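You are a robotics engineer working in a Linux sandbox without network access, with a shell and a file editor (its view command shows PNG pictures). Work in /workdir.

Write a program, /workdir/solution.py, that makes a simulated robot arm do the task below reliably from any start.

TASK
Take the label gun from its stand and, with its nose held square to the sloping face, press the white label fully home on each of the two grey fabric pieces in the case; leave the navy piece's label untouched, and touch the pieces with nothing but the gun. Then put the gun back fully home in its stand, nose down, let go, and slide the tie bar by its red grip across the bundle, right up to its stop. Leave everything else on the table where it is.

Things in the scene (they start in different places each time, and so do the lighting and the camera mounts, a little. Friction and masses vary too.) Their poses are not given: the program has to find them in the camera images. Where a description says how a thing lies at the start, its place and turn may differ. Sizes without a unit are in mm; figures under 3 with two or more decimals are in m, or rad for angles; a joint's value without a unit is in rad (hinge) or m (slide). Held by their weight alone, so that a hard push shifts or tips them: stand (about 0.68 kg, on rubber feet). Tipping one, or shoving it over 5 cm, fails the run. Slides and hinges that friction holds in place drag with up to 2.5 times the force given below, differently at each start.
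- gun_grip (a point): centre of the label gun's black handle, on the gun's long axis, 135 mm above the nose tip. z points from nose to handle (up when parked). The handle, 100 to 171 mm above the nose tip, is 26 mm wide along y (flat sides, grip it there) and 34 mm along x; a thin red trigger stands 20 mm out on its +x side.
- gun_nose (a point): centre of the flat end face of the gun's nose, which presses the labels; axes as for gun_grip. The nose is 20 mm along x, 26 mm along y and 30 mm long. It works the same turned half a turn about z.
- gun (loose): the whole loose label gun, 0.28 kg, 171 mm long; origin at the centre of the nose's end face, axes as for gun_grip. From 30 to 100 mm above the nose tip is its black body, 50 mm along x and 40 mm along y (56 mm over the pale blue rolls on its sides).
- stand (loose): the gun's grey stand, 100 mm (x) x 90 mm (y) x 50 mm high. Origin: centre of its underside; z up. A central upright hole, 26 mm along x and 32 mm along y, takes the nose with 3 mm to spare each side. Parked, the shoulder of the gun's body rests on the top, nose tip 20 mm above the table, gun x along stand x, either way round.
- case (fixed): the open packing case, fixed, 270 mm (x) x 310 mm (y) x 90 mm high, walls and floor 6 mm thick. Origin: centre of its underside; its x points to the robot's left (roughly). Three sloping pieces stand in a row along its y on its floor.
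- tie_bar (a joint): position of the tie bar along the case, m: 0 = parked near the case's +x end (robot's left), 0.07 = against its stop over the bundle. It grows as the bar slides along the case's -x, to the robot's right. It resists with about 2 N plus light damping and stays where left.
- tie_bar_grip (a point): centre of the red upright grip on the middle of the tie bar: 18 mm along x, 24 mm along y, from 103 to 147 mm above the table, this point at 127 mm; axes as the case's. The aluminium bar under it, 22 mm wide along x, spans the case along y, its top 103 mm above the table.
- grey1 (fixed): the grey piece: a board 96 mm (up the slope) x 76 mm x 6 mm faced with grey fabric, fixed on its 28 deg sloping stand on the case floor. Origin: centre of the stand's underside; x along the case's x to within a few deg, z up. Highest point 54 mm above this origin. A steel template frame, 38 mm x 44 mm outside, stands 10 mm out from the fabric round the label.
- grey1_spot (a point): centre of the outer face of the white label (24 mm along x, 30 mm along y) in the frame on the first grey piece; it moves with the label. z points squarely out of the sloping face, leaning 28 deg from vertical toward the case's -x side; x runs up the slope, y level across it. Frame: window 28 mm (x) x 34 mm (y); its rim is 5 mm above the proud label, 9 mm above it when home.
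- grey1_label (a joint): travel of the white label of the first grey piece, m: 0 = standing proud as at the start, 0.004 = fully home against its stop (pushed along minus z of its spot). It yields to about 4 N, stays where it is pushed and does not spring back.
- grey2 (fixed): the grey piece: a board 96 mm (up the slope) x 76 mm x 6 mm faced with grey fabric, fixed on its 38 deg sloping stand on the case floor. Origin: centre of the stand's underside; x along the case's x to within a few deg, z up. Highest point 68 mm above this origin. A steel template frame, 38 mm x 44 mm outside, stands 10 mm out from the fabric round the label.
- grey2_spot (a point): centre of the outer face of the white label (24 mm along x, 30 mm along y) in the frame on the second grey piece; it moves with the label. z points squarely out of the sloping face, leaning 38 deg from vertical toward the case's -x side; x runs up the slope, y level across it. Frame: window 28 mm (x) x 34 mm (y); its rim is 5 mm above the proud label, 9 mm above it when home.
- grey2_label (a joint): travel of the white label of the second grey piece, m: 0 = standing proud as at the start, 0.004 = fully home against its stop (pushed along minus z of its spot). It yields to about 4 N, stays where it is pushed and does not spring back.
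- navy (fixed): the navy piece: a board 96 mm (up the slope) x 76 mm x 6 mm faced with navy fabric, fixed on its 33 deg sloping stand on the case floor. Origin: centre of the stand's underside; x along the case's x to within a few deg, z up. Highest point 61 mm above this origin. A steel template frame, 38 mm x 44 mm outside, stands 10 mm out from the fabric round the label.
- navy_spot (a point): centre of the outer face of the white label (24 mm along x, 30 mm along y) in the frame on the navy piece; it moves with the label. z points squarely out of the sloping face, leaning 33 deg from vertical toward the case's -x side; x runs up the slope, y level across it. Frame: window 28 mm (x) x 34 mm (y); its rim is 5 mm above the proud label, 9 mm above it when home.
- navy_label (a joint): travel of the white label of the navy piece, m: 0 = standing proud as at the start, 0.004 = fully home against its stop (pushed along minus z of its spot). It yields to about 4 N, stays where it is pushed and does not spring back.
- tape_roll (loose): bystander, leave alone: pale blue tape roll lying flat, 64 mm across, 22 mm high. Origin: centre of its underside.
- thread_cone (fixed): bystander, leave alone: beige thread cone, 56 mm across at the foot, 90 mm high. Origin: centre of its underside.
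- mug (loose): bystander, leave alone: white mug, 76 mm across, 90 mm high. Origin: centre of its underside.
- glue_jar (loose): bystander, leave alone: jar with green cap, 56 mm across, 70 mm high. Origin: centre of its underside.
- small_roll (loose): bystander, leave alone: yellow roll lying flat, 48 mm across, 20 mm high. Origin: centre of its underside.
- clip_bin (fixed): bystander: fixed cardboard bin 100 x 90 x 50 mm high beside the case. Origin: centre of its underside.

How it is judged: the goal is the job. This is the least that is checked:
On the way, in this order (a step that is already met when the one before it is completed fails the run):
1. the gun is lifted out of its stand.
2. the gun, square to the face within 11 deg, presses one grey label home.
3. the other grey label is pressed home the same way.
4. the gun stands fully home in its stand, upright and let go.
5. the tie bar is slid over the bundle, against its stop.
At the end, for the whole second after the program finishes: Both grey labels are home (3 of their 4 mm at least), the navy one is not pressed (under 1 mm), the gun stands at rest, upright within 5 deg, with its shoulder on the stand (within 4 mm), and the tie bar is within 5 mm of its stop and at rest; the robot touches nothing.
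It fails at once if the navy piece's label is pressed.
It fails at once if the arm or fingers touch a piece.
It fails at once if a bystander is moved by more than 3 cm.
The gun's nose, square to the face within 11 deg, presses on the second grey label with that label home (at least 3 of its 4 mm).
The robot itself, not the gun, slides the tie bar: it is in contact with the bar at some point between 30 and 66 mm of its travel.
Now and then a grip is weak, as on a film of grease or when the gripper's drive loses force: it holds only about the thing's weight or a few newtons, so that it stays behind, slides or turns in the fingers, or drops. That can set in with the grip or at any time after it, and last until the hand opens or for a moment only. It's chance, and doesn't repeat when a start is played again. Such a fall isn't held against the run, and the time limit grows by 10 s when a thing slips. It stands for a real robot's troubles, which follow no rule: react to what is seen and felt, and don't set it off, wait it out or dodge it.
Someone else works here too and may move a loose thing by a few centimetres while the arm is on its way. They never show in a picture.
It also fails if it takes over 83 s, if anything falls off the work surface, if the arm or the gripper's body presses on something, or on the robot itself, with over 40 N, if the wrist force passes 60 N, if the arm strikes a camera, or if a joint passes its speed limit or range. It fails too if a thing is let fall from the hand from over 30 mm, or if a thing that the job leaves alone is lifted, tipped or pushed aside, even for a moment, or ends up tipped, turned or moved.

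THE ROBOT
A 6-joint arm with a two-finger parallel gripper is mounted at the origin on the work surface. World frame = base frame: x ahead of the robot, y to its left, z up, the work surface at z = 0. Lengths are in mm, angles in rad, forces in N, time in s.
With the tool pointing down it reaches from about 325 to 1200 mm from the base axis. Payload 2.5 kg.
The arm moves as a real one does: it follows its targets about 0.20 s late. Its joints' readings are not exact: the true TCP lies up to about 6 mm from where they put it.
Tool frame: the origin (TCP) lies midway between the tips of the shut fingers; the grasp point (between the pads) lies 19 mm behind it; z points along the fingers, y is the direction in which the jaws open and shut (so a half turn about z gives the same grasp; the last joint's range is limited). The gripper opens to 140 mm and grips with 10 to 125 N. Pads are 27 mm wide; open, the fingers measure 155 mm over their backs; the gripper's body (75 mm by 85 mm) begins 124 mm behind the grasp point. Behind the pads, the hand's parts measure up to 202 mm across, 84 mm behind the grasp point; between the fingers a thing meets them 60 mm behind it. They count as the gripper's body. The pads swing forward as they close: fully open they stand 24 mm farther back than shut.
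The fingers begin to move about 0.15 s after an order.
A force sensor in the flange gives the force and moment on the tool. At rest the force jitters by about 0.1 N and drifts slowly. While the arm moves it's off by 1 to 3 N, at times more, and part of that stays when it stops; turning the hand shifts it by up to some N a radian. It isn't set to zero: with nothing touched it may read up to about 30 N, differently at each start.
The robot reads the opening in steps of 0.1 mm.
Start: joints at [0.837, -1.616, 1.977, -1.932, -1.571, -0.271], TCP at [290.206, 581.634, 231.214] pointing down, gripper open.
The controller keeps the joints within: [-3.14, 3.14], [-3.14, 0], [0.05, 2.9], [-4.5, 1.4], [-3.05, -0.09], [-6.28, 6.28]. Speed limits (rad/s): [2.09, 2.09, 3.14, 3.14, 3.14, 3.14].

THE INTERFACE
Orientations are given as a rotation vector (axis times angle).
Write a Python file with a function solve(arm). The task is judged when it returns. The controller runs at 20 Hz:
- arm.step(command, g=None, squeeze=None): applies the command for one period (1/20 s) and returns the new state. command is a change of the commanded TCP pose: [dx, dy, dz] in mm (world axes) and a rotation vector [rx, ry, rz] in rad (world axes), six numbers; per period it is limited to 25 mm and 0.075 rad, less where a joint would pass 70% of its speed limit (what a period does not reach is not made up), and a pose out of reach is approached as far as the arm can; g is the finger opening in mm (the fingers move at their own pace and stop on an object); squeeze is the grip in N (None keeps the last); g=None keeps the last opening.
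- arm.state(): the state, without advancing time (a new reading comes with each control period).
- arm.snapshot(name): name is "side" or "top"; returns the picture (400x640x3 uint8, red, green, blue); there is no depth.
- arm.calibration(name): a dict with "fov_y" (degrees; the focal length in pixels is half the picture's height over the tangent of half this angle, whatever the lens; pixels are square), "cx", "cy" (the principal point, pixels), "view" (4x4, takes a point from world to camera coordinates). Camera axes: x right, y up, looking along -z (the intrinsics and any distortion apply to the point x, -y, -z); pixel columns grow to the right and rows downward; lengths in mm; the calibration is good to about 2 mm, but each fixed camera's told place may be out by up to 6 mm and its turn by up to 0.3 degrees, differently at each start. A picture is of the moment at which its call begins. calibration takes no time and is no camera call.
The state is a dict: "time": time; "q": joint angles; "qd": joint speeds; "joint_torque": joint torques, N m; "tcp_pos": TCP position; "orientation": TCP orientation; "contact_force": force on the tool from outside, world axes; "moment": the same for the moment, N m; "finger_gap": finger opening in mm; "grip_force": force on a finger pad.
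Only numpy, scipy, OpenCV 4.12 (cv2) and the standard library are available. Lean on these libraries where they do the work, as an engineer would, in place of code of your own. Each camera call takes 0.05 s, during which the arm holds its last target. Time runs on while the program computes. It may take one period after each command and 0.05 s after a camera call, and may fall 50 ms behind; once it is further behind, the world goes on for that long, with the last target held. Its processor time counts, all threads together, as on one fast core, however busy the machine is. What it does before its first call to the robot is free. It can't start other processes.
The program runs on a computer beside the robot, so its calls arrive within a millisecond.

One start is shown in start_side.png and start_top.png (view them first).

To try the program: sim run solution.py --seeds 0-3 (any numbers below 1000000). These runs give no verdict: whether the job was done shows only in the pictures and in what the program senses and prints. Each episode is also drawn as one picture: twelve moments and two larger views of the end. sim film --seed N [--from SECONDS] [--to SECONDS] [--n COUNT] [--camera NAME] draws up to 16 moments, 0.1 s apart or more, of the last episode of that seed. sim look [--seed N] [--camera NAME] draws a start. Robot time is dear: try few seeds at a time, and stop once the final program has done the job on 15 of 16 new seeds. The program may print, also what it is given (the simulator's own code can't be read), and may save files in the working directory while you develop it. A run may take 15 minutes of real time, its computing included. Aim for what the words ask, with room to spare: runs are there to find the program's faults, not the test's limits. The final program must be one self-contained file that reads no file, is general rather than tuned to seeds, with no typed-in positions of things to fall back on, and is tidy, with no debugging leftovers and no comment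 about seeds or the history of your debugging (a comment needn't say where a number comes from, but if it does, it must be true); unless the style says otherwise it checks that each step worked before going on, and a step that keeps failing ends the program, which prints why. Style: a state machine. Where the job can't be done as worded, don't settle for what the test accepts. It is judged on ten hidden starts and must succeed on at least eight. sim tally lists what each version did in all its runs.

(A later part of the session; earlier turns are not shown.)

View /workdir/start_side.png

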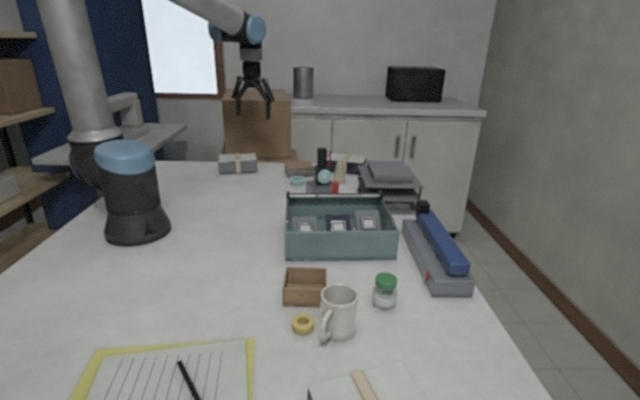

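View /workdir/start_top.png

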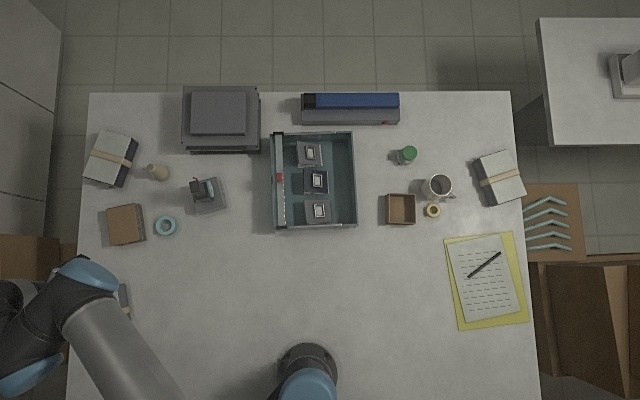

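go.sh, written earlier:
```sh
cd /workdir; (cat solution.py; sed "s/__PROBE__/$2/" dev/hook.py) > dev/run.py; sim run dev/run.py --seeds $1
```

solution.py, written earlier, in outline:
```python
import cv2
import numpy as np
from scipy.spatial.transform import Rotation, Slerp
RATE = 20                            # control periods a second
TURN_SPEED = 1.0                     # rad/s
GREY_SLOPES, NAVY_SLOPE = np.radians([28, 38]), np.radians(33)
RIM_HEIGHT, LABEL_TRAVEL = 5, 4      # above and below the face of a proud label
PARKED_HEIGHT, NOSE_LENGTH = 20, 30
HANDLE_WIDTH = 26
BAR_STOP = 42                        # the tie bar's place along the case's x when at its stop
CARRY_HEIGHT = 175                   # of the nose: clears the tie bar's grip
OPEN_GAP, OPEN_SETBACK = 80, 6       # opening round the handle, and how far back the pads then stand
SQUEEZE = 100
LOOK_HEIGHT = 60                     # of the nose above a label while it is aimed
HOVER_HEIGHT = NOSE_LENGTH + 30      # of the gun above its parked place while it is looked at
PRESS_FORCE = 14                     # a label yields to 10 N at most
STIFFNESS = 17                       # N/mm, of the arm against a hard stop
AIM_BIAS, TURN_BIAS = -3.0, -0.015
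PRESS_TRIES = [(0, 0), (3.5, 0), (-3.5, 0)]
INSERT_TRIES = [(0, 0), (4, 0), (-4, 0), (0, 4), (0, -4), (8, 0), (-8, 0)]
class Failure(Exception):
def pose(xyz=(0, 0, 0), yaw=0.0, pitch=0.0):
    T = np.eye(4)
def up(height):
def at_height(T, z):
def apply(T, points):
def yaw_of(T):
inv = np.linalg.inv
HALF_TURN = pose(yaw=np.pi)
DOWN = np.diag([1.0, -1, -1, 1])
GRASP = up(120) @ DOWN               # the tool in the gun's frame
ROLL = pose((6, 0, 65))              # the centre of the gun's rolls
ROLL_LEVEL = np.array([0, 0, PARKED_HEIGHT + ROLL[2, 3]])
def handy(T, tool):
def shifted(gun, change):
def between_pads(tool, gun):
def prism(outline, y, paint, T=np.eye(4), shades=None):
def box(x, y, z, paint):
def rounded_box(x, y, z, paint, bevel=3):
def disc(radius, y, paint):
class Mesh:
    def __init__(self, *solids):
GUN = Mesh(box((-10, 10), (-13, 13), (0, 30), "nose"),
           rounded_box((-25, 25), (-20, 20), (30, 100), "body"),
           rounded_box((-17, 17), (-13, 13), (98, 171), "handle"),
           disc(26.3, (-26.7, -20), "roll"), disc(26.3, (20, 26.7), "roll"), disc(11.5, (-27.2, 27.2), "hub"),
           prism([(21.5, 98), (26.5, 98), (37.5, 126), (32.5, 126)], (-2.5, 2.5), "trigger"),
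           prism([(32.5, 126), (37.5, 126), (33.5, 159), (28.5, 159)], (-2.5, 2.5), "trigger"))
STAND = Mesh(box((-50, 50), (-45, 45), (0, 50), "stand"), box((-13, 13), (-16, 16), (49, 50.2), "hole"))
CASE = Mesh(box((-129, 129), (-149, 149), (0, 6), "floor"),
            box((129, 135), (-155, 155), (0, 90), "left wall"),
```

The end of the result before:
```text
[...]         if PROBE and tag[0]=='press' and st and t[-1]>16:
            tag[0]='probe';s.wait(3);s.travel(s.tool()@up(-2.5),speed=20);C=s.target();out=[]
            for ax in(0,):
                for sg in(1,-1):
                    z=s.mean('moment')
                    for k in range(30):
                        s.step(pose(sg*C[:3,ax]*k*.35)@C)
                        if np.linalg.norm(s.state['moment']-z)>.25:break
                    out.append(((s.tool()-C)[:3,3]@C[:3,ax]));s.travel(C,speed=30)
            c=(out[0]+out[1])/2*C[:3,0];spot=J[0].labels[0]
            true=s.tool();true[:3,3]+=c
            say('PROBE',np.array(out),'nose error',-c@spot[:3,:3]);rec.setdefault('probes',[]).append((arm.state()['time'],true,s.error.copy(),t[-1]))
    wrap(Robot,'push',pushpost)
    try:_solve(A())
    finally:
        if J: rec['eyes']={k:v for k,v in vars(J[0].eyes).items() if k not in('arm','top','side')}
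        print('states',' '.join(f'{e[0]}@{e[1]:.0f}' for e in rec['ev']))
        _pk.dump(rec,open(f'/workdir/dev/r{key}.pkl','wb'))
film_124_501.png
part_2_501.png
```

```bash
cd /workdir; bash dev/go.sh 501 0 | grep -v "drawn\|printed"
```

```text
seed 501: stopped at 93.01 s: out of time (93.01 s, 7.37 s of it while the program computed)
  peaks (forces smoothed over 0.04 s; joint_speed as a share of its limit): {'wrist_N': 21.65, 'joint_speed': 0.49}
    key 338417
        1.8 survey shift [-0.47 -0.36] 0.1
        4.7 reach_gun shift [-0.07 -0.01] 0.1
        4.7 hand [ 6.12  0.   -3.59]
        6.4 straddle shift [0.23 0.05] 0.09
        9.0 gripped [ 5.17  4.56 -3.59] 23.88
       10.6 lift slip [ 0.94 -0.49 -1.66]
       14.7 aim [-7.5  -3.72  0.  ] 1.29 0.58 [ 1.36  2.14 -4.43]
    13.8 s: the gun has slipped in the fingers
       18.6 carry_to_stand slip [-6.9  -4.34  3.23]
       19.9 hover slip [ 0.58  1.02 -2.78]
       19.9 standcorr 1.0 1362
       22.6 insert push to 10.87 of 11.0 from 10.87 medF -0.3 maxF 0.33 False
       25.1 seat push to 25.2 of 29.13 from 25.2 medF 4.15 maxF 4.15 True
       25.4 seat slip [ 0.3   1.04 -3.12]
       26.9 straddle shift [0.   0.05] 0.09
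       29.0 gripped [ 5.17  4.56 -3.59] 23.88
       30.6 lift slip [ 0.13 -0.69 -1.81]
       34.8 aim [-11.93   1.58   0.  ] 1.29 0.58 [13.43 -3.27 -0.87]
    33.8 s: the gun has slipped in the fingers
       38.4 carry_to_stand slip [ 0.21 -0.62 -1.52]
       39.7 hover slip [ 0.18 -0.67 -2.32]
       39.7 standcorr 1.0 1362
       42.3 insert push to 10.84 of 11.0 from 10.84 medF -0.26 maxF 0.66 False
       44.6 seat push to 23.62 of 29.16 from 23.62 medF 8.53 maxF 8.53 True
       44.8 seat slip [-0.37 -0.47 -3.43]
       45.8 straddle shift [-0.13  0.09] 0.08
       47.9 gripped [ 5.17  4.56 -3.59] 23.88
       49.5 lift slip [-0.35 -0.68 -1.46]
       53.6 aim [-15.17  14.88   0.  ] 1.21 0.36 [13.26 -2.81  0.76]
       57.6 press push to 18.97 of 25.0 from 18.64 medF 9.24 maxF 14.26 True
       59.5 press push to 5.06 of 6.0 from 5.06 medF -4.46 maxF 0.6 False
    60.8 s: the gun gave way in the fingers
       64.5 carry_to_stand slip [-0.28 -0.78 -1.85]
       65.7 hover slip [-0.37 -0.69 -1.89]
       65.7 standcorr 1.0 1362
       68.4 insert push to 10.87 of 11.0 from 10.87 medF -0.28 maxF 0.3 False
       70.6 seat push to 23.64 of 29.13 from 23.64 medF 8.01 maxF 8.01 True
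       70.9 seat slip [-0.94 -0.45 -2.43]
       71.8 straddle shift [-0.25  0.09] 0.08
       74.0 gripped [ 5.17  4.56 -3.59] 23.88
       75.6 lift slip [-0.68 -0.88 -1.77]
       79.7 aim [-14.1   10.63   0.  ] 1.09 0.43 [11.98 -5.24  0.95]
       83.3 press push to 16.8 of 25.0 from 16.57 medF 9.99 maxF 15.87 True
       83.9 press push to -0.7 of 6.0 from -0.75 medF 5.51 maxF 7.4 True
    85.2 s: the gun gave way in the fingers
       88.9 carry_to_stand slip [-0.69 -0.71 -1.71]
       90.2 hover slip [-0.7  -0.78 -1.82]
       90.2 standcorr 1.0 1362
       92.8 insert push to 10.87 of 11.0 from 10.87 medF 0.07 maxF 0.54 False
    states survey@0 reach_gun@2 straddle@5 grip@6 lift@9 carry_to_case@11 aim@14 carry_to_stand@15 hover@19 insert@20 seat@23 release@25 straddle@26 grip@27 lift@29 carry_to_case@31 aim@34 carry_to_stand@35 hover@38 insert@40 seat@42 release@45 straddle@45 grip@46 lift@48 carry_to_case@50 aim@53 press@54 carry_to_stand@61 hover@64 insert@66 seat@68 release@71 straddle@71 grip@72 lift@74 carry_to_case@76 aim@79 press@80 carry_to_stand@85 hover@89 insert@90 seat@93
1 run
```

```bash
cd /workdir/dev; cat util.py; cat t13.py; cat > t15.py <<'E'
import pickle,sys,cv2,numpy as np
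sys.path.insert(0,'..')
from solution import *
np.set_printoptions(precision=2,suppress=True,linewidth=170)
r=pickle.load(open('r338417.pkl','rb'))
E=r['eyes']
print('case',E['case'][:3,3],np.degrees(yaw_of(E['case'])),'shifts',E['case_shift'],E['stand_shift'])
for s in E['spots']:print(apply(inv(E['case']),s[:3,3]),np.degrees(yaw_of(s)),np.degrees(np.arccos(s[2,2])))
print(r['ev'][1][5][:3,3],np.degrees(yaw_of(r['ev'][1][5])))
top,side=Camera(r['cal']['top'],.55),Camera(r['cal']['side'],1.)
rows=[]
for n,a,res,spot,t in r['aims'][:4]:
    tool,held=a;ims=[]
    for cam,im,sh in((top,r['pics'][n-3][3],(0,0)),(side,r['pics'][n-1][3],E['case_shift'])):
        c=cam.project((tool@held@up(60))[:3,3]).astype(int);w=(c[0]-50,c[1]-50,c[0]+50,c[1]+50)
        big=cv2.resize(crop(im,w),None,fx=4,fy=4,interpolation=cv2.INTER_CUBIC)
        big=np.uint8(255*(big/255.)**.6)
        ims.append(big.copy())
        h=pose(res[0])@tool
        p=cam.render(w,hand_with_gun(h,h@held),sh,4);e=(p!=np.roll(p,1,0))|(p!=np.roll(p,1,1));big[e]=(255,255,0);ims.append(big)
    rows.append(np.hstack(ims))
cv2.imwrite('z.png',np.vstack(rows[:3])[...,::-1])
E
python3 t15.py
```

View /workdir/dev/z.png

```text
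import pickle,cv2,numpy as np
from vis import *
def load(i,bt=0.45,bs=0.9):
    d=pickle.load(open(f'/workdir/dev/g{i}.pkl','rb'))
    return (Camera(d['top_cal'],400,bt),np.mean(d['top'][:4],0).astype(np.float32),Camera(d['side_cal'],400,bs),np.mean(d['side'][:4],0).astype(np.float32))
def show(view,p,size=300):
    a=crop(view.image,view.window);b=view.predicted(view.patches(p))
    r=np.full_like(a,128);r[view.used]+=view.residual(p)*5
    f=size/max(a.shape[:2])
    out=np.zeros((size,3*size,3),np.uint8)
    for k,x in enumerate((a,b,r)):
        if k<2: x=255*(np.clip(x,0,255)/255)**.75
        x=cv2.resize(np.clip(x,0,255).astype(np.uint8)[...,::-1],None,fx=f,fy=f,interpolation=cv2.INTER_CUBIC)[:size,:size]
        out[:x.shape[0],k*size:k*size+x.shape[1]]=x
    return out
def sheet(L,cols,name='/workdir/dev/z.png'):
    L=list(L)
    while len(L)%cols: L.append(np.zeros_like(L[0]))
    cv2.imwrite(name,np.vstack([np.hstack(L[i:i+cols]) for i in range(0,len(L),cols)]))
from u2 import *
import multiprocessing as mp
def f(k):
    r=pickle.load(open(k,'rb'))
    class A:
        k=0
        def calibration(s,n): return r['cal'][n]
        def snapshot(s,n): s.k+=1;return r['pics'][s.k-1][3]
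        def state(s): return r['pics'][0][2]
    j=Job(A());FITS.clear();N=[];_as=np.argsort
    def asrt(x):
        if isinstance(x,list):N.append(np.sort(x))
        return _as(x)
    EACH=[];_m=View.misfit
    def mf(s,p,scale=.8):
        r=_m(s,p,scale)
        if s.subject==2:EACH.append(r)
        return r
    View.misfit=mf;np.argsort=asrt;t=time.time()
    try:j.survey()
    except Failure as x: return k[-10:-4],'FAIL',x,np.array([x[2] for x in FITS]),N
    finally: np.argsort=_as;View.misfit=_m
    e=j.eyes
    return k[-10:-4],round(time.time()-t,1),j.park[:2,3].round(),np.degrees(yaw_of(j.park)).round(),np.degrees(yaw_of(e.case)).round(),e.bar.round(),np.array([x[2] for x in FITS])[-7:],np.array(EACH),N[0],(e.stand_shift-e.case_shift).round(1),np.array([apply(inv(e.case),s[:3,3])[:2] for s in e.spots]).round().astype(int).tolist()
with mp.Pool(4) as P:
    for x in P.map(f,sorted(glob.glob('/workdir/dev/st/r*.pkl'))+(glob.glob('/workdir/dev/r??????.pkl') if len(sys.argv)>1 else [])):print(*x)
case [609.28 -48.34   0.  ] 91.24394427937679 shifts [2.06 2.06] [1.4  1.52]
[-3.78 93.24 44.34] 91.38796064409065 32.99999999999999
[  8.59 -93.37  40.95] 93.48129508989457 27.999999999999996
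[-2.93  1.35 47.49] 93.66386286068554 38.00000000000001
[488.1  282.12  20.  ] 11.774172105699568
```

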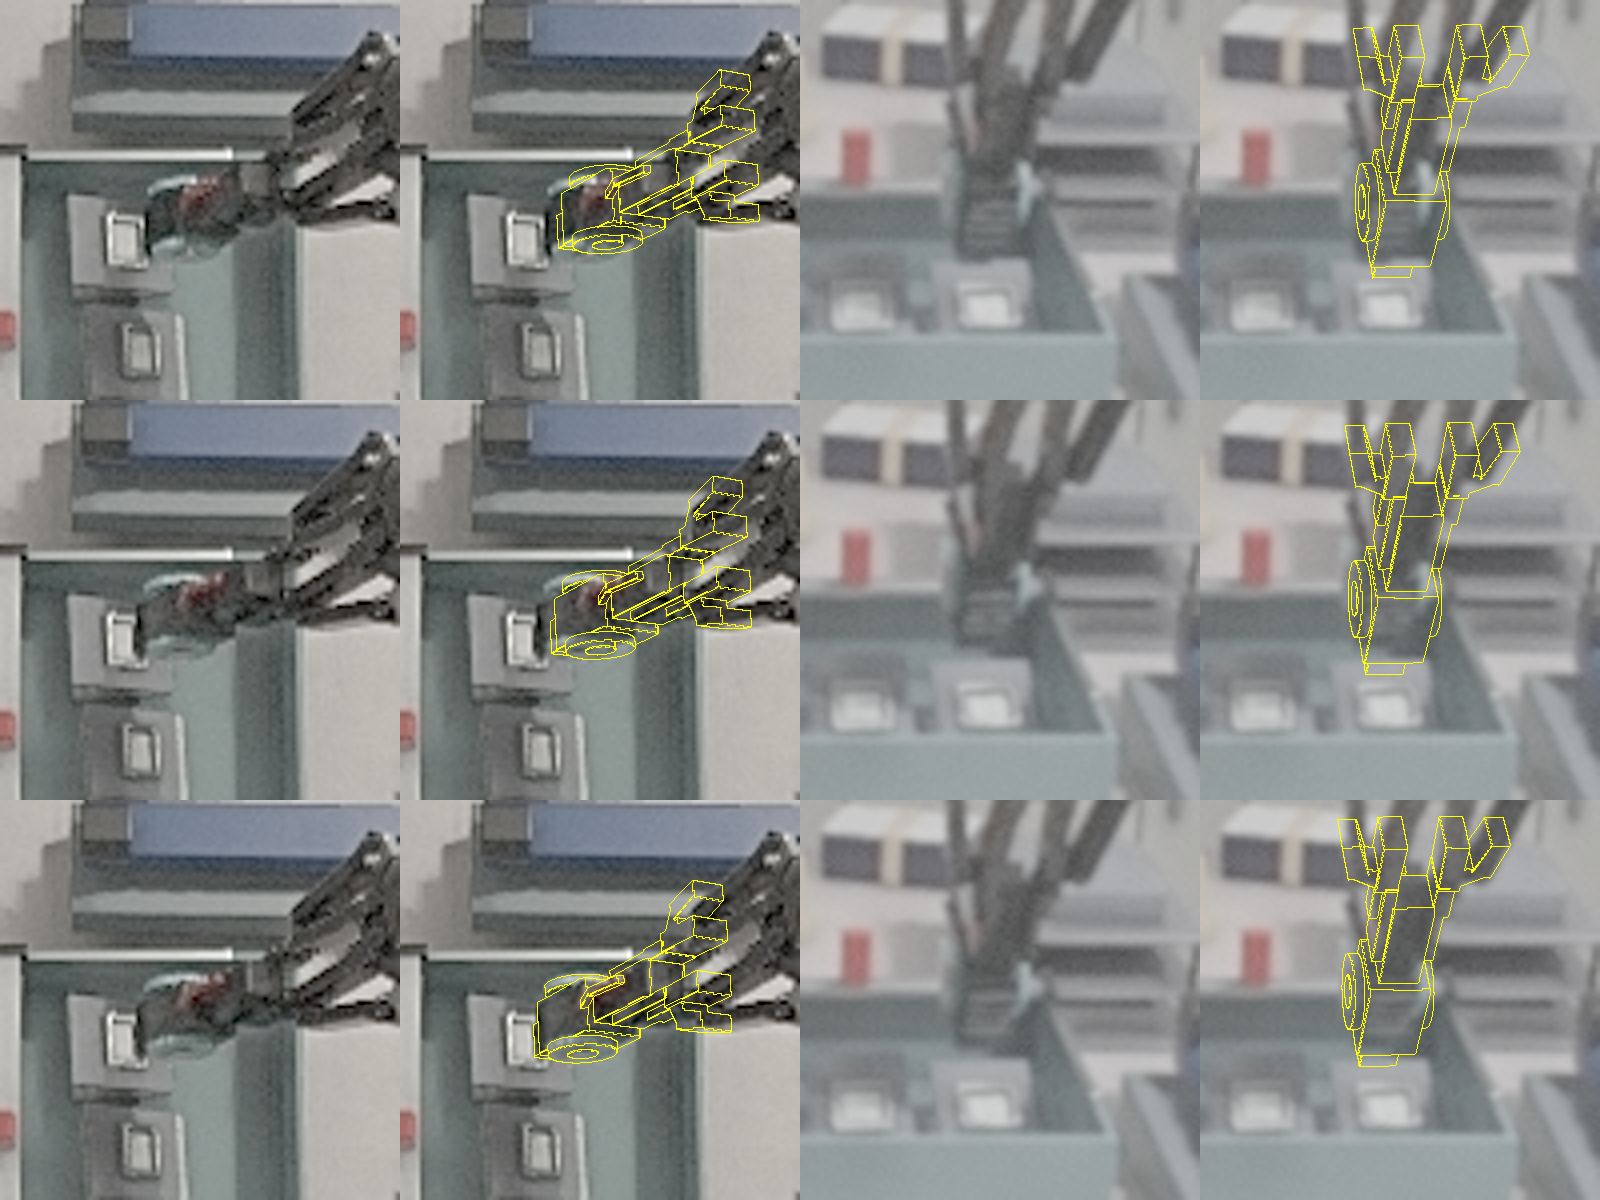

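```bash
cd /workdir/dev; cat > t16.py <<'E'
import pickle,sys,cv2,numpy as np,glob
sys.path.insert(0,'..')
from solution import *
np.set_printoptions(precision=2,suppress=True,linewidth=190)
for k in sorted(glob.glob('r??????.pkl')):
    r=pickle.load(open(k,'rb'))
    if 'aims' not in r or 'eyes' not in r: continue
    n,a,res,spot,t=r['aims'][0]
    st=r['pics'][n-1][2];E=r['eyes']
    print(k,'err',a[0][:3,3]-st['tcp_pos'],'off',res[0][:2],np.round(res[1],2),'shift',E['case_shift'],E['stand_shift'],'q',st['q'],'qd',np.abs(st['qd']).max().round(3))
r=pickle.load(open('r338417.pkl','rb'));E=r['eyes']
for n,a,res,spot,t in r['aims']:
    for j in range(n-4,n):print(r['pics'][j][0],r['pics'][j][2]['time'],r['pics'][j][2]['tcp_pos'],r['pics'][j][2]['contact_force'])
    print(cv2.phaseCorrelate(E['first_top'][250:,:].mean(2),np.float32(r['pics'][n-3][3][250:]).mean(2)),cv2.phaseCorrelate(E['first_side'][250:,:].mean(2),np.float32(r['pics'][n-1][3][250:]).mean(2)))
n=r['aims'][2][0]
cv2.imwrite('z.png',cv2.resize(np.vstack([np.hstack([r['pics'][0][3],r['pics'][3][3]]),np.hstack([r['pics'][n-3][3],r['pics'][n-1][3]])])[...,::-1],None,fx=1.4,fy=1.4))
print(Camera(r['cal']['top'],1).position,Camera(r['cal']['side'],1).position)
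E
python3 t16.py
```

View /workdir/dev/z.png

```text
r004221.pkl err [ 1.49  7.02 -0.48] off [ 2.35 -4.42] 0.42 shift [-4.06 -0.09] [-4.3   0.66] q [-0.75 -1.32  1.76 -1.46 -1.17 -2.57] qd 0.002
r023474.pkl err [3.37 6.49 0.87] off [-0.15  1.51] 0.5 shift [-2.04  1.78] [-2.3   0.92] q [-0.55 -1.46  1.9  -1.73 -1.16 -2.2 ] qd 0.002
r029812.pkl err [-8.15  0.63 -1.54] off [ 0.33 -2.8 ] 0.55 shift [ 2.7  -1.59] [ 3.61 -2.51] q [-0.61 -1.33  1.77 -1.54 -1.1  -2.42] qd 0.001
r033549.pkl err [-7.13  7.17  0.81] off [-0.72  2.96] 0.21 shift [2.09 2.42] [2.27 1.5 ] q [-0.56 -1.41  1.87 -1.53 -1.12 -2.47] qd 0.001
r035192.pkl err [1.01 1.93 0.11] off [-0.89  2.1 ] 1.8 shift [-2.14 -0.59] [-1.61 -0.33] q [-0.66 -1.65  2.09 -1.73 -1.16 -2.19] qd 0.002
r037876.pkl err [-4.31  3.17 -0.27] off [-2.74  0.5 ] 0.49 shift [ 2.48 -1.28] [ 2.88 -1.64] q [-0.88 -1.46  1.94 -1.58 -1.09 -2.4 ] qd 0.002
r050958.pkl err [0.24 7.66 1.39] off [-3.41 -3.24] 0.83 shift [0.1  0.88] [-0.81  0.88] q [-0.78 -1.46  1.94 -1.61 -1.06 -2.35] qd 0.003
r084809.pkl err [-7.45 -4.65 -4.72] off [0.34 3.25] 0.36 shift [0.77 0.18] [-0.16 -0.3 ] q [-0.71 -1.47  1.88 -1.65 -1.21 -2.35] qd 0.003
r095540.pkl err [1.92 6.8  2.26] off [-3.86  1.41] 0.46 shift [0.73 0.95] [0.95 0.5 ] q [-0.76 -1.51  1.99 -1.54 -1.13 -2.49] qd 0.001
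Traceback (most recent call last):
numpy._core._exceptions._UFuncOutputCastingError: Cannot cast ufunc 'multiply' output from dtype('float64') to dtype('bool') with casting rule 'same_kind'

During handling of the above exception, another exception occurred:

Traceback (most recent call last):
  File "/workdir/dev/t16.py", line 10, in <module>
    print(k,'err',a[0][:3,3]-st['tcp_pos'],'off',res[0][:2],np.round(res[1],2),'shift',E['case_shift'],E['stand_shift'],'q',st['q'],'qd',np.abs(st['qd']).max().round(3))
                                                            ~~~~~~~~^^^^^^^^^^
numpy._core._exceptions._UFuncOutputCastingError: Cannot cast ufunc 'multiply' output from dtype('float64') to dtype('bool') with casting rule 'same_kind'
```

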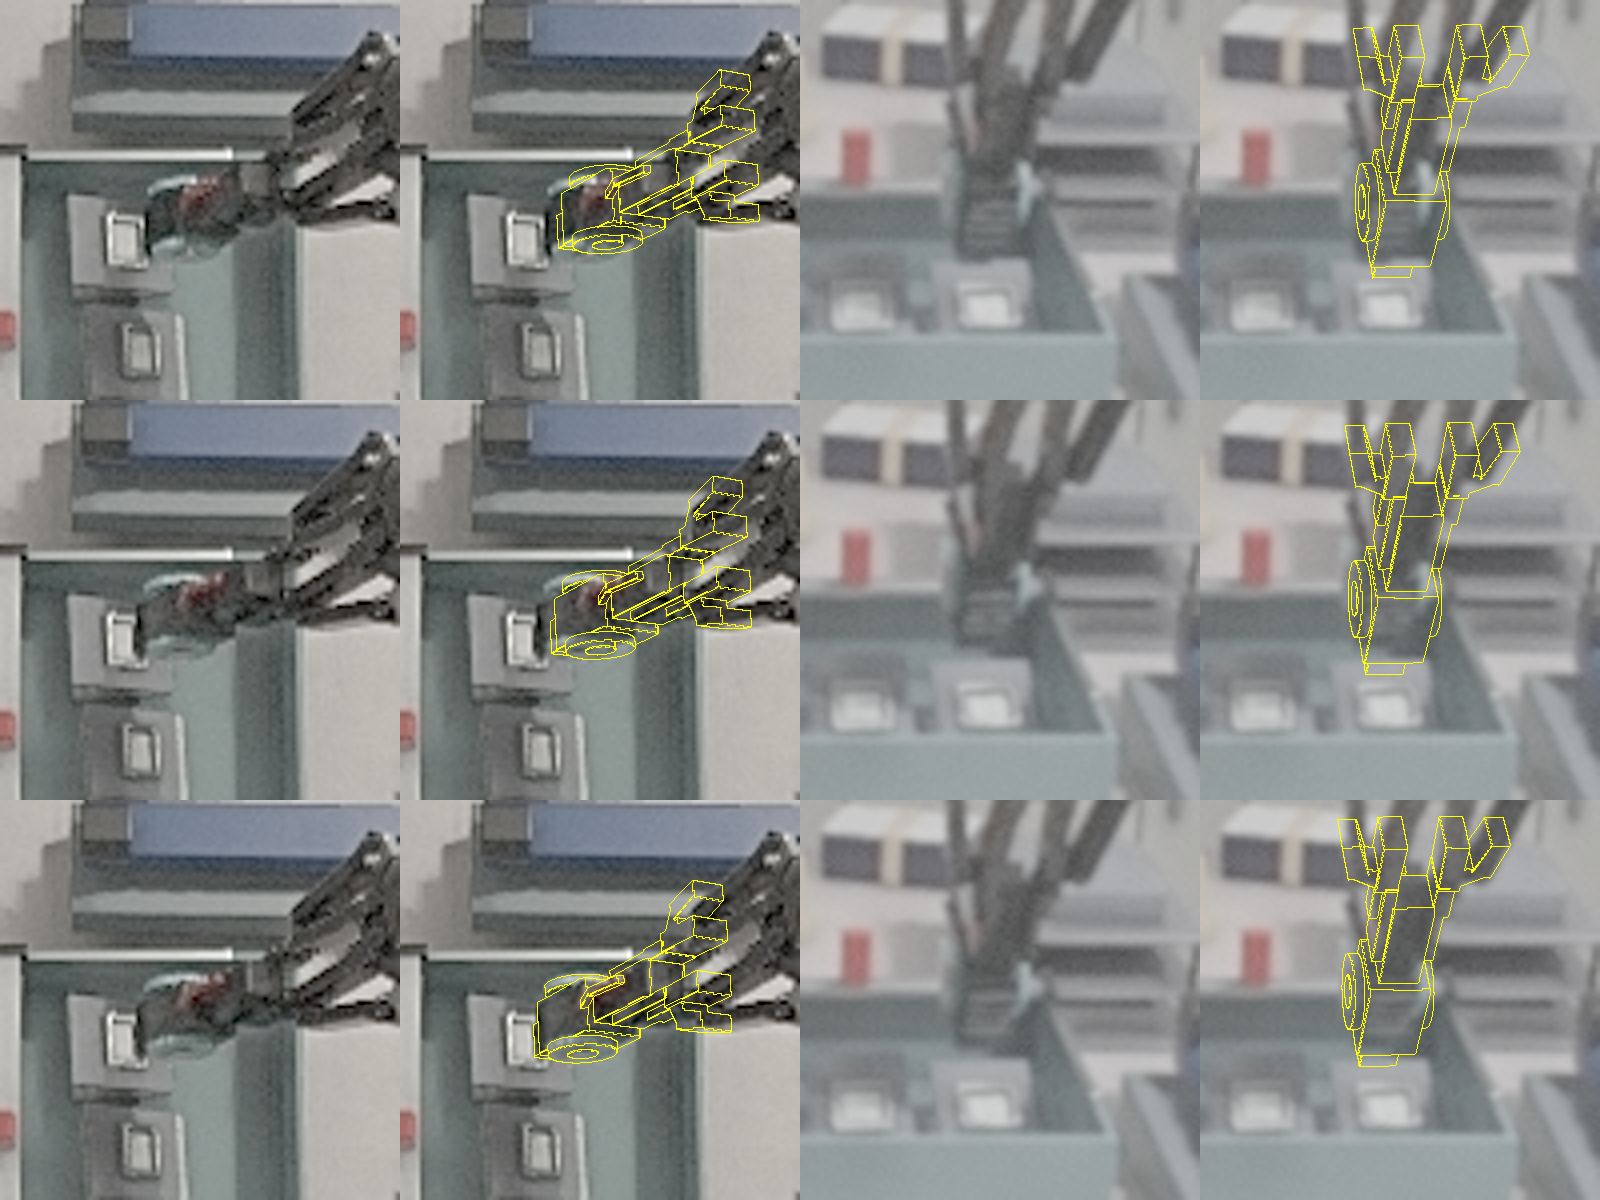

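```bash
cd /workdir/dev; sed -i 's/np.round(res\[1\],2)/round(float(res[1]),2)/' t16.py; python3 t16.py
```

View /workdir/dev/z.png

```text
r004221.pkl err [ 1.49  7.02 -0.48] off [ 2.35 -4.42] 0.42 shift [-4.06 -0.09] [-4.3   0.66] q [-0.75 -1.32  1.76 -1.46 -1.17 -2.57] qd 0.002
r023474.pkl err [3.37 6.49 0.87] off [-0.15  1.51] 0.5 shift [-2.04  1.78] [-2.3   0.92] q [-0.55 -1.46  1.9  -1.73 -1.16 -2.2 ] qd 0.002
r029812.pkl err [-8.15  0.63 -1.54] off [ 0.33 -2.8 ] 0.55 shift [ 2.7  -1.59] [ 3.61 -2.51] q [-0.61 -1.33  1.77 -1.54 -1.1  -2.42] qd 0.001
r033549.pkl err [-7.13  7.17  0.81] off [-0.72  2.96] 0.21 shift [2.09 2.42] [2.27 1.5 ] q [-0.56 -1.41  1.87 -1.53 -1.12 -2.47] qd 0.001
r035192.pkl err [1.01 1.93 0.11] off [-0.89  2.1 ] 1.8 shift [-2.14 -0.59] [-1.61 -0.33] q [-0.66 -1.65  2.09 -1.73 -1.16 -2.19] qd 0.002
r037876.pkl err [-4.31  3.17 -0.27] off [-2.74  0.5 ] 0.49 shift [ 2.48 -1.28] [ 2.88 -1.64] q [-0.88 -1.46  1.94 -1.58 -1.09 -2.4 ] qd 0.002
r050958.pkl err [0.24 7.66 1.39] off [-3.41 -3.24] 0.83 shift [0.1  0.88] [-0.81  0.88] q [-0.78 -1.46  1.94 -1.61 -1.06 -2.35] qd 0.003
r084809.pkl err [-7.45 -4.65 -4.72] off [0.34 3.25] 0.36 shift [0.77 0.18] [-0.16 -0.3 ] q [-0.71 -1.47  1.88 -1.65 -1.21 -2.35] qd 0.003
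r095540.pkl err [1.92 6.8  2.26] off [-3.86  1.41] 0.46 shift [0.73 0.95] [0.95 0.5 ] q [-0.76 -1.51  1.99 -1.54 -1.13 -2.49] qd 0.001
r121186.pkl err [-6.1  -0.26 -1.21] off [0.95 3.05] 1.0 shift [-0.45 -0.88] [-0.73 -0.93] q [-0.82 -1.6   2.01 -1.62 -1.24 -2.45] qd 0.0
r135558.pkl err [-4.75 -2.07 -2.98] off [0.26 5.6 ] 1.0 shift [-1.34 -0.45] [-1.81 -0.71] q [-0.7  -1.68  2.11 -1.72 -1.16 -2.19] qd 0.001
r189519.pkl err [ 1.5  -0.03 -0.91] off [-0.39  3.72] 0.23 shift [-1.58  0.27] [-1.75 -0.33] q [-0.83 -1.46  1.94 -1.59 -1.07 -2.37] qd 0.002
r227628.pkl err [-4.13  1.28 -4.26] off [-0.77  4.55] 0.43 shift [-2.51  0.07] [-2.44 -1.08] q [-0.59 -1.54  1.98 -1.76 -1.15 -2.12] qd 0.002
r258551.pkl err [-4.42  7.08  1.71] off [-4.87 -1.9 ] 0.4 shift [0.33 0.26] [0.42 0.07] q [-0.75 -1.38  1.85 -1.57 -1.08 -2.39] qd 0.001
r311821.pkl err [-5.94  9.06  1.24] off [ 0.85 -3.13] 0.55 shift [-0.29  1.93] [-0.25  2.45] q [-0.77 -1.44  1.9  -1.48 -1.18 -2.59] qd 0.002
r315930.pkl err [-2.39 -8.33 -6.17] off [-1.48  8.16] 0.63 shift [-1.51  0.36] [-1.79  0.35] q [-0.69 -1.33  1.76 -1.5  -1.12 -2.48] qd 0.003
r317162.pkl err [ 0.01  0.08 -0.86] off [2.7  1.63] 0.24 shift [-0.85 -0.35] [-0.47 -0.28] q [-0.64 -1.52  1.96 -1.77 -1.14 -2.11] qd 0.001
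r320004.pkl err [-3.17  1.95 -2.35] off [-1.98 -0.23] 1.0 shift [ 1.77 -0.54] [ 0.92 -2.02] q [-0.68 -1.48  1.9  -1.66 -1.2  -2.33] qd 0.002
r338417.pkl err [ 5.16  4.48 -3.45] off [-7.5  -3.72] 1.29 shift [2.06 2.06] [1.4  1.52] q [-0.62 -1.38  1.79 -1.65 -1.2  -2.32] qd 0.002
r398434.pkl err [-1.38 -2.07 -3.52] off [0.03 5.91] 1.15 shift [-0.54 -2.23] [-1.26 -2.22] q [-0.64 -1.48  1.92 -1.76 -1.15 -2.13] qd 0.003
r449106.pkl err [-1.84  1.31 -2.14] off [-0.07 -4.87] 0.0 shift [-0.15  1.34] [0.08 0.83] q [-0.65 -1.41  1.88 -1.58 -1.07 -2.37] qd 0.002
top 13.8583 [ 702.42 -129.27  201.99] [ 5.48 -0.93 -2.51]
top 13.9083 [ 702.43 -129.27  201.96] [ 5.33 -0.82 -2.45]
side 13.9583 [ 702.43 -129.26  201.94] [ 5.45 -0.76 -2.35]
side 14.0083 [ 702.45 -129.24  201.92] [ 5.44 -0.86 -2.33]
((0.02084522675727385, 0.03975406774938506), 0.35208681042989093) ((-0.0035202988461264795, 0.00762271400174086), 1.0333404909769695)
top 33.8833 [ 702.43 -129.29  202.  ] [ 5.22 -0.74 -2.29]
top 33.9333 [ 702.44 -129.28  201.96] [ 5.19 -0.8  -2.31]
side 33.9833 [ 702.42 -129.26  201.92] [ 5.2  -0.66 -2.25]
side 34.0333 [ 702.44 -129.24  201.92] [ 5.19 -0.79 -2.34]
((-0.0238652479346797, 0.05635318567711067), 0.3568620875676473) ((0.005185616828327966, 0.004193290060115373), 1.0299840456644693)
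top 52.75 [ 702.43 -129.32  202.08] [ 5.48 -0.7  -2.28]
top 52.8 [ 702.42 -129.28  201.98] [ 5.59 -0.42 -2.37]
side 52.85 [ 702.43 -129.27  201.95] [ 5.51 -0.34 -2.32]
side 52.9 [ 702.43 -129.26  201.93] [ 5.45 -0.65 -2.3 ]
((-0.021916806443414316, 0.00570901779130395), 0.3523505188624064) ((0.026414983514314372, -0.001023463946680181), 1.0384479885101319)
top 78.7917 [ 702.42 -129.32  202.05] [ 5.95 -0.99 -2.52]
top 78.8417 [ 702.43 -129.28  202.01] [ 5.91 -0.77 -2.58]
side 78.8917 [ 702.42 -129.27  201.94] [ 5.55 -1.01 -2.56]
side 78.9417 [ 702.42 -129.25  201.92] [ 5.68 -0.57 -2.6 ]
((0.020693322796375924, 0.061185197563006), 0.3553428413073222) ((0.0030765730360826637, 0.009766047848984272), 1.032670389811198)
[ 362.16  -20.22 1265.04] [  548.83 -1064.78   559.56]
```

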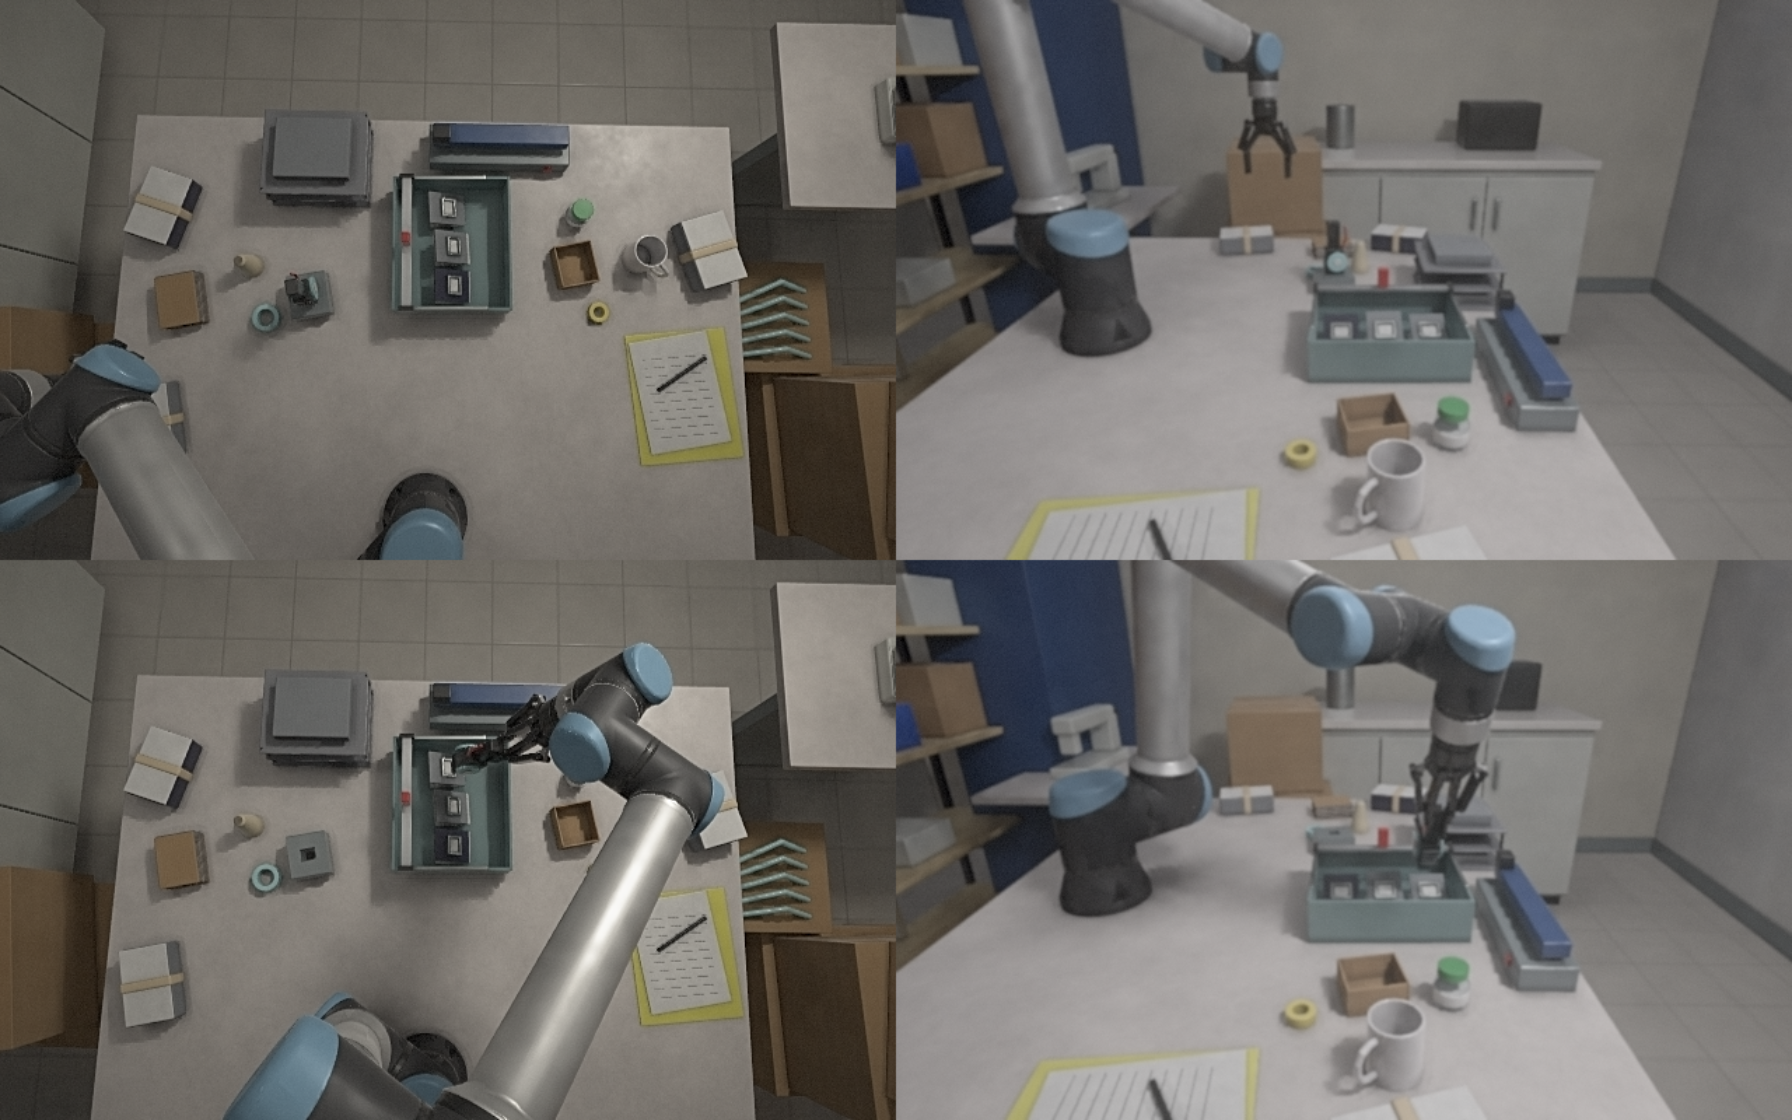

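```bash
cd /workdir/dev; cat > t17.py <<'E'
import pickle,sys,cv2,numpy as np,glob,time
sys.path.insert(0,'..')
from solution import *
np.set_printoptions(precision=2,suppress=True,linewidth=220)
T=[]
for k in sorted(glob.glob('r??????.pkl')):
    r=pickle.load(open(k,'rb'))
    if 'eyes' not in r: continue
    P=[p for p in r['pics'] if p[1]=='reach_gun'][:2]
    if not P: continue
    E=r['eyes'];cam=Camera(r['cal']['side'],1.);side=np.mean([p[3] for p in P],0,dtype=np.float32);st=P[0][2]
    tool=pose(st['tcp_pos']);tool[:3,:3]=Rotation.from_rotvec(st['orientation']).as_matrix()
    def scene(p): return fingers(pose((p[0],0,p[1]))@tool@up(-OPEN_SETBACK),OPEN_GAP)
    hidden=cam.hidden_by([(PALM,tool@up(-70))],E['stand_shift'])
    view=View(cam,side,scene,None,E['stand_shift'],hidden,E['first_side'])
    p,m=fit([view],(0,0),(1.5,1.5),(3,2,1.5,1,.6),spread=6)
    t=time.time();ms=np.array([view.misfit((x,0),1.5) for x in range(-18,19,3)]);t=time.time()-t
    al=[fit([view],(x,0),(1.5,1.5),(1.5,1,.6),spread=6) for x in(-12,-6,0,6,12)]
    print(k[1:7],p,round(m,2),ms,round(t,2),*[np.r_[a,b] for a,b in al])
    w=cam.window(scene((0,0)),25);c=((w[0]+w[2])//2,(w[1]+w[3])//2);w=(c[0]-35,c[1]-35,c[0]+35,c[1]+35)
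    big=np.uint8(np.clip(cv2.resize(crop(side,w),None,fx=4,fy=4,interpolation=cv2.INTER_CUBIC)*1.5,0,255))
    q=cam.render(w,scene(p),E['stand_shift'],4)>0;big[(q!=np.roll(q,1,0))|(q!=np.roll(q,1,1))]=(255,255,0)
    cv2.putText(big,k[1:7],(2,14),0,.5,(255,0,0));T.append(big)
while len(T)%6:T.append(T[0]*0)
cv2.imwrite('z.png',np.vstack([np.hstack(T[i:i+6]) for i in range(0,len(T),6)])[...,::-1])
E
python3 t17.py
```

View /workdir/dev/z.png

```text
004221 [ 3.13 -0.34] 0.18 [0.74 0.74 0.69 0.61 0.58 0.49 0.27 0.08 0.2  0.44 0.62 0.72 0.7 ] 0.02 [-4.83 -2.33  0.66] [3.13 0.05 0.18] [3.07 0.26 0.19] [3.22 0.2  0.18] [ 4.53 -2.49  0.26]
023474 [3.47 0.74] 0.06 [0.2  0.37 0.48 0.57 0.51 0.37 0.16 0.01 0.06 0.23 0.43 0.59 0.64] 0.02 [-22.04   3.2    0.11] [3.5  1.04 0.06] [3.22 0.95 0.04] [3.46 0.8  0.06] [3.46 1.04 0.06]
029812 [-8.12 -1.66] 0.19 [0.41 0.38 0.29 0.12 0.18 0.48 0.74 0.83 0.8  0.78 0.73 0.77 0.75] 0.02 [-8.6  -1.97  0.22] [-8.07 -1.69  0.2 ] [-5.87 -1.08  0.32] [3.57 2.55 1.02] [11.07 -3.49  0.97]
033549 [-7.63  0.7 ] 0.07 [0.83 0.45 0.14 0.04 0.04 0.12 0.22 0.29 0.35 0.36 0.35 0.3  0.26] 0.02 [-7.78  0.48  0.08] [-7.67  0.62  0.07] [-7.34  0.54  0.09] [-1.91  4.48  0.43] [11.72  8.76  0.91]
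035192 [ 0.65 -0.03] 0.07 [0.21 0.39 0.41 0.32 0.19 0.09 0.03 0.07 0.24 0.4  0.45 0.52 0.51] 0.02 [-0.89  0.23  0.06] [0.19 0.1  0.05] [0.25 0.05 0.04] [0.6  0.04 0.08] [ 0.73 -0.05  0.07]
037876 [-4.93 -0.42] 0.14 [1.15 1.13 0.86 0.43 0.09 0.19 0.48 0.57 0.61 0.61 0.51 0.36 0.31] 0.02 [-7.46  1.89  0.42] [-4.98 -0.27  0.15] [-4.93 -0.3   0.14] [2.45 3.21 0.95] [17.05  3.86  0.55]
050958 [0.57 1.45] 0.21 [1.03 1.1  1.08 0.96 0.74 0.3  0.12 0.27 0.32 0.3  0.41 0.54 0.76] 0.02 [-10.57   0.72   1.07] [-0.37  1.31  0.17] [0.49 1.44 0.22] [0.47 1.46 0.23] [6.89 1.86 0.45]
083857 [-3.92 -1.46] 0.11 [0.54 0.57 0.42 0.24 0.08 0.04 0.18 0.3  0.42 0.44 0.37 0.37 0.4 ] 0.02 [-4.65 -1.53  0.09] [-4.38 -1.36  0.13] [-3.88 -1.56  0.1 ] [-1.47 -1.16  0.26] [ 9.8  14.42  0.27]
084809 [-8.4  -4.82] 0.08 [0.32 0.17 0.07 0.04 0.09 0.26 0.6  0.81 0.74 0.48 0.24 0.11 0.09] 0.02 [-8.29 -4.68  0.08] [-8.42 -4.84  0.09] [-8.34 -4.86  0.08] [ 8.5  -3.17  0.66] [12.71 -0.21  0.46]
095540 [-0.32  2.21] 0.19 [0.69 0.91 1.02 0.98 0.71 0.33 0.11 0.25 0.5  0.59 0.67 0.72 0.7 ] 0.02 [-14.29   5.29   1.24] [-0.24  2.32  0.19] [-0.32  2.21  0.19] [-0.3   2.36  0.19] [3.25 3.29 0.64]
121186 [-6.13 -1.46] 0.07 [0.36 0.27 0.16 0.06 0.03 0.11 0.36 0.61 0.77 0.68 0.52 0.54 0.15] 0.02 [-6.23 -1.42  0.07] [-6.16 -1.46  0.07] [-6.12 -1.38  0.07] [-5.85 -1.27  0.07] [19.72 -0.69  0.15]
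135558 [-5.25 -3.16] 0.08 [0.42 0.41 0.29 0.14 0.06 0.08 0.19 0.34 0.4  0.42 0.3  0.2  0.12] 0.02 [-5.26 -3.17  0.08] [-5.28 -3.12  0.08] [-4.96 -2.99  0.07] [-3.09 -2.76  0.13] [12.59 -2.2   0.54]
189519 [ 1.94 -1.28] 0.07 [0.39 0.36 0.32 0.33 0.25 0.08 0.04 0.03 0.16 0.37 2.15 0.87 0.55] 0.02 [-6.35 -1.08  0.55] [ 1.11 -1.36  0.08] [ 1.32 -0.87  0.07] [ 1.59 -1.3   0.07] [ 1.94 -0.99  0.06]
227628 [-4.14 -4.84] 0.11 [0.4  0.52 0.34 0.2  0.1  0.08 0.16 0.25 0.26 0.37 0.37 0.36 0.41] 0.02 [-5.08 -4.8   0.1 ] [-4.5  -4.92  0.1 ] [-3.93 -5.07  0.1 ] [4.54 0.05 0.62] [10.   14.58  0.16]
258551 [-4.78  1.29] 0.17 [1.56 1.53 1.2  0.59 0.14 0.15 0.32 0.26 0.4  0.63 0.84 0.87 0.83] 0.02 [-4.71  1.04  0.18] [-4.75  1.04  0.18] [-4.9   2.19  0.18] [1.48 1.46 0.54] [ 7.49 -1.59  0.97]
311821 [-4.28  1.62] 0.21 [0.78 0.59 0.45 0.38 0.21 0.19 0.44 0.73 0.8  0.7  0.57 0.51 0.41] 0.02 [-4.41  1.18  0.26] [-4.82  1.39  0.21] [-4.49  1.32  0.29] [3.98 1.04 0.9 ] [11.5   1.82  0.82]
315930 [-4.13 -6.14] 0.17 [0.37 0.41 0.33 0.23 0.15 0.11 0.21 0.34 0.46 0.49 0.34 0.27 0.16] 0.02 [-4.76 -6.46  0.13] [-4.78 -6.1   0.13] [-4.15 -5.66  0.17] [-0.13 -4.8   0.37] [13.05 -2.02  0.6 ]
317162 [ 0.11 -1.03] 0.04 [0.32 0.34 0.36 0.31 0.15 0.06 0.03 0.1  0.29 0.43 0.48 0.47 0.45] 0.02 [-0.39 -0.94  0.05] [-0.69 -0.86  0.04] [ 0.12 -0.99  0.04] [ 0.05 -0.95  0.05] [-0.03 -0.98  0.04]
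320004 [-3.46 -2.62] 0.13 [0.62 0.6  0.7  0.5  0.14 0.06 0.14 0.26 0.54 1.   1.12 1.14 0.99] 0.02 [-4.29 -1.49  0.13] [-3.76 -1.69  0.12] [-3.47 -1.97  0.13] [-1.3  -1.71  0.22] [4.52 3.23 0.8 ]
338417 [ 7.55 -8.92] 0.31 [0.19 0.07 0.08 0.21 0.45 0.52 0.72 0.43 0.32 0.16 0.1  0.08 0.06] 0.02 [-13.73  -2.52   0.08] [-13.3   -2.35   0.08] [ 2.41 -0.72  0.69] [8.81 1.04 0.36] [12.96  2.3   0.09]
398434 [-1.81 -3.75] 0.04 [0.31 0.35 0.34 0.22 0.12 0.05 0.08 0.21 0.46 0.62 0.56 0.43 0.32] 0.02 [-2.82 -3.43  0.08] [-1.85 -3.55  0.05] [-1.85 -3.54  0.05] [-1.83 -3.17  0.04] [9.9  0.48 1.03]
449106 [-2.14 -2.25] 0.17 [0.55 0.56 0.51 0.42 0.27 0.13 0.15 0.31 0.51 0.66 0.76 0.68 0.57] 0.02 [-3.04 -2.09  0.18] [-1.91 -2.27  0.12] [-2.02 -2.19  0.15] [-1.65 -2.3   0.17] [10.24 -2.12  0.78]
```

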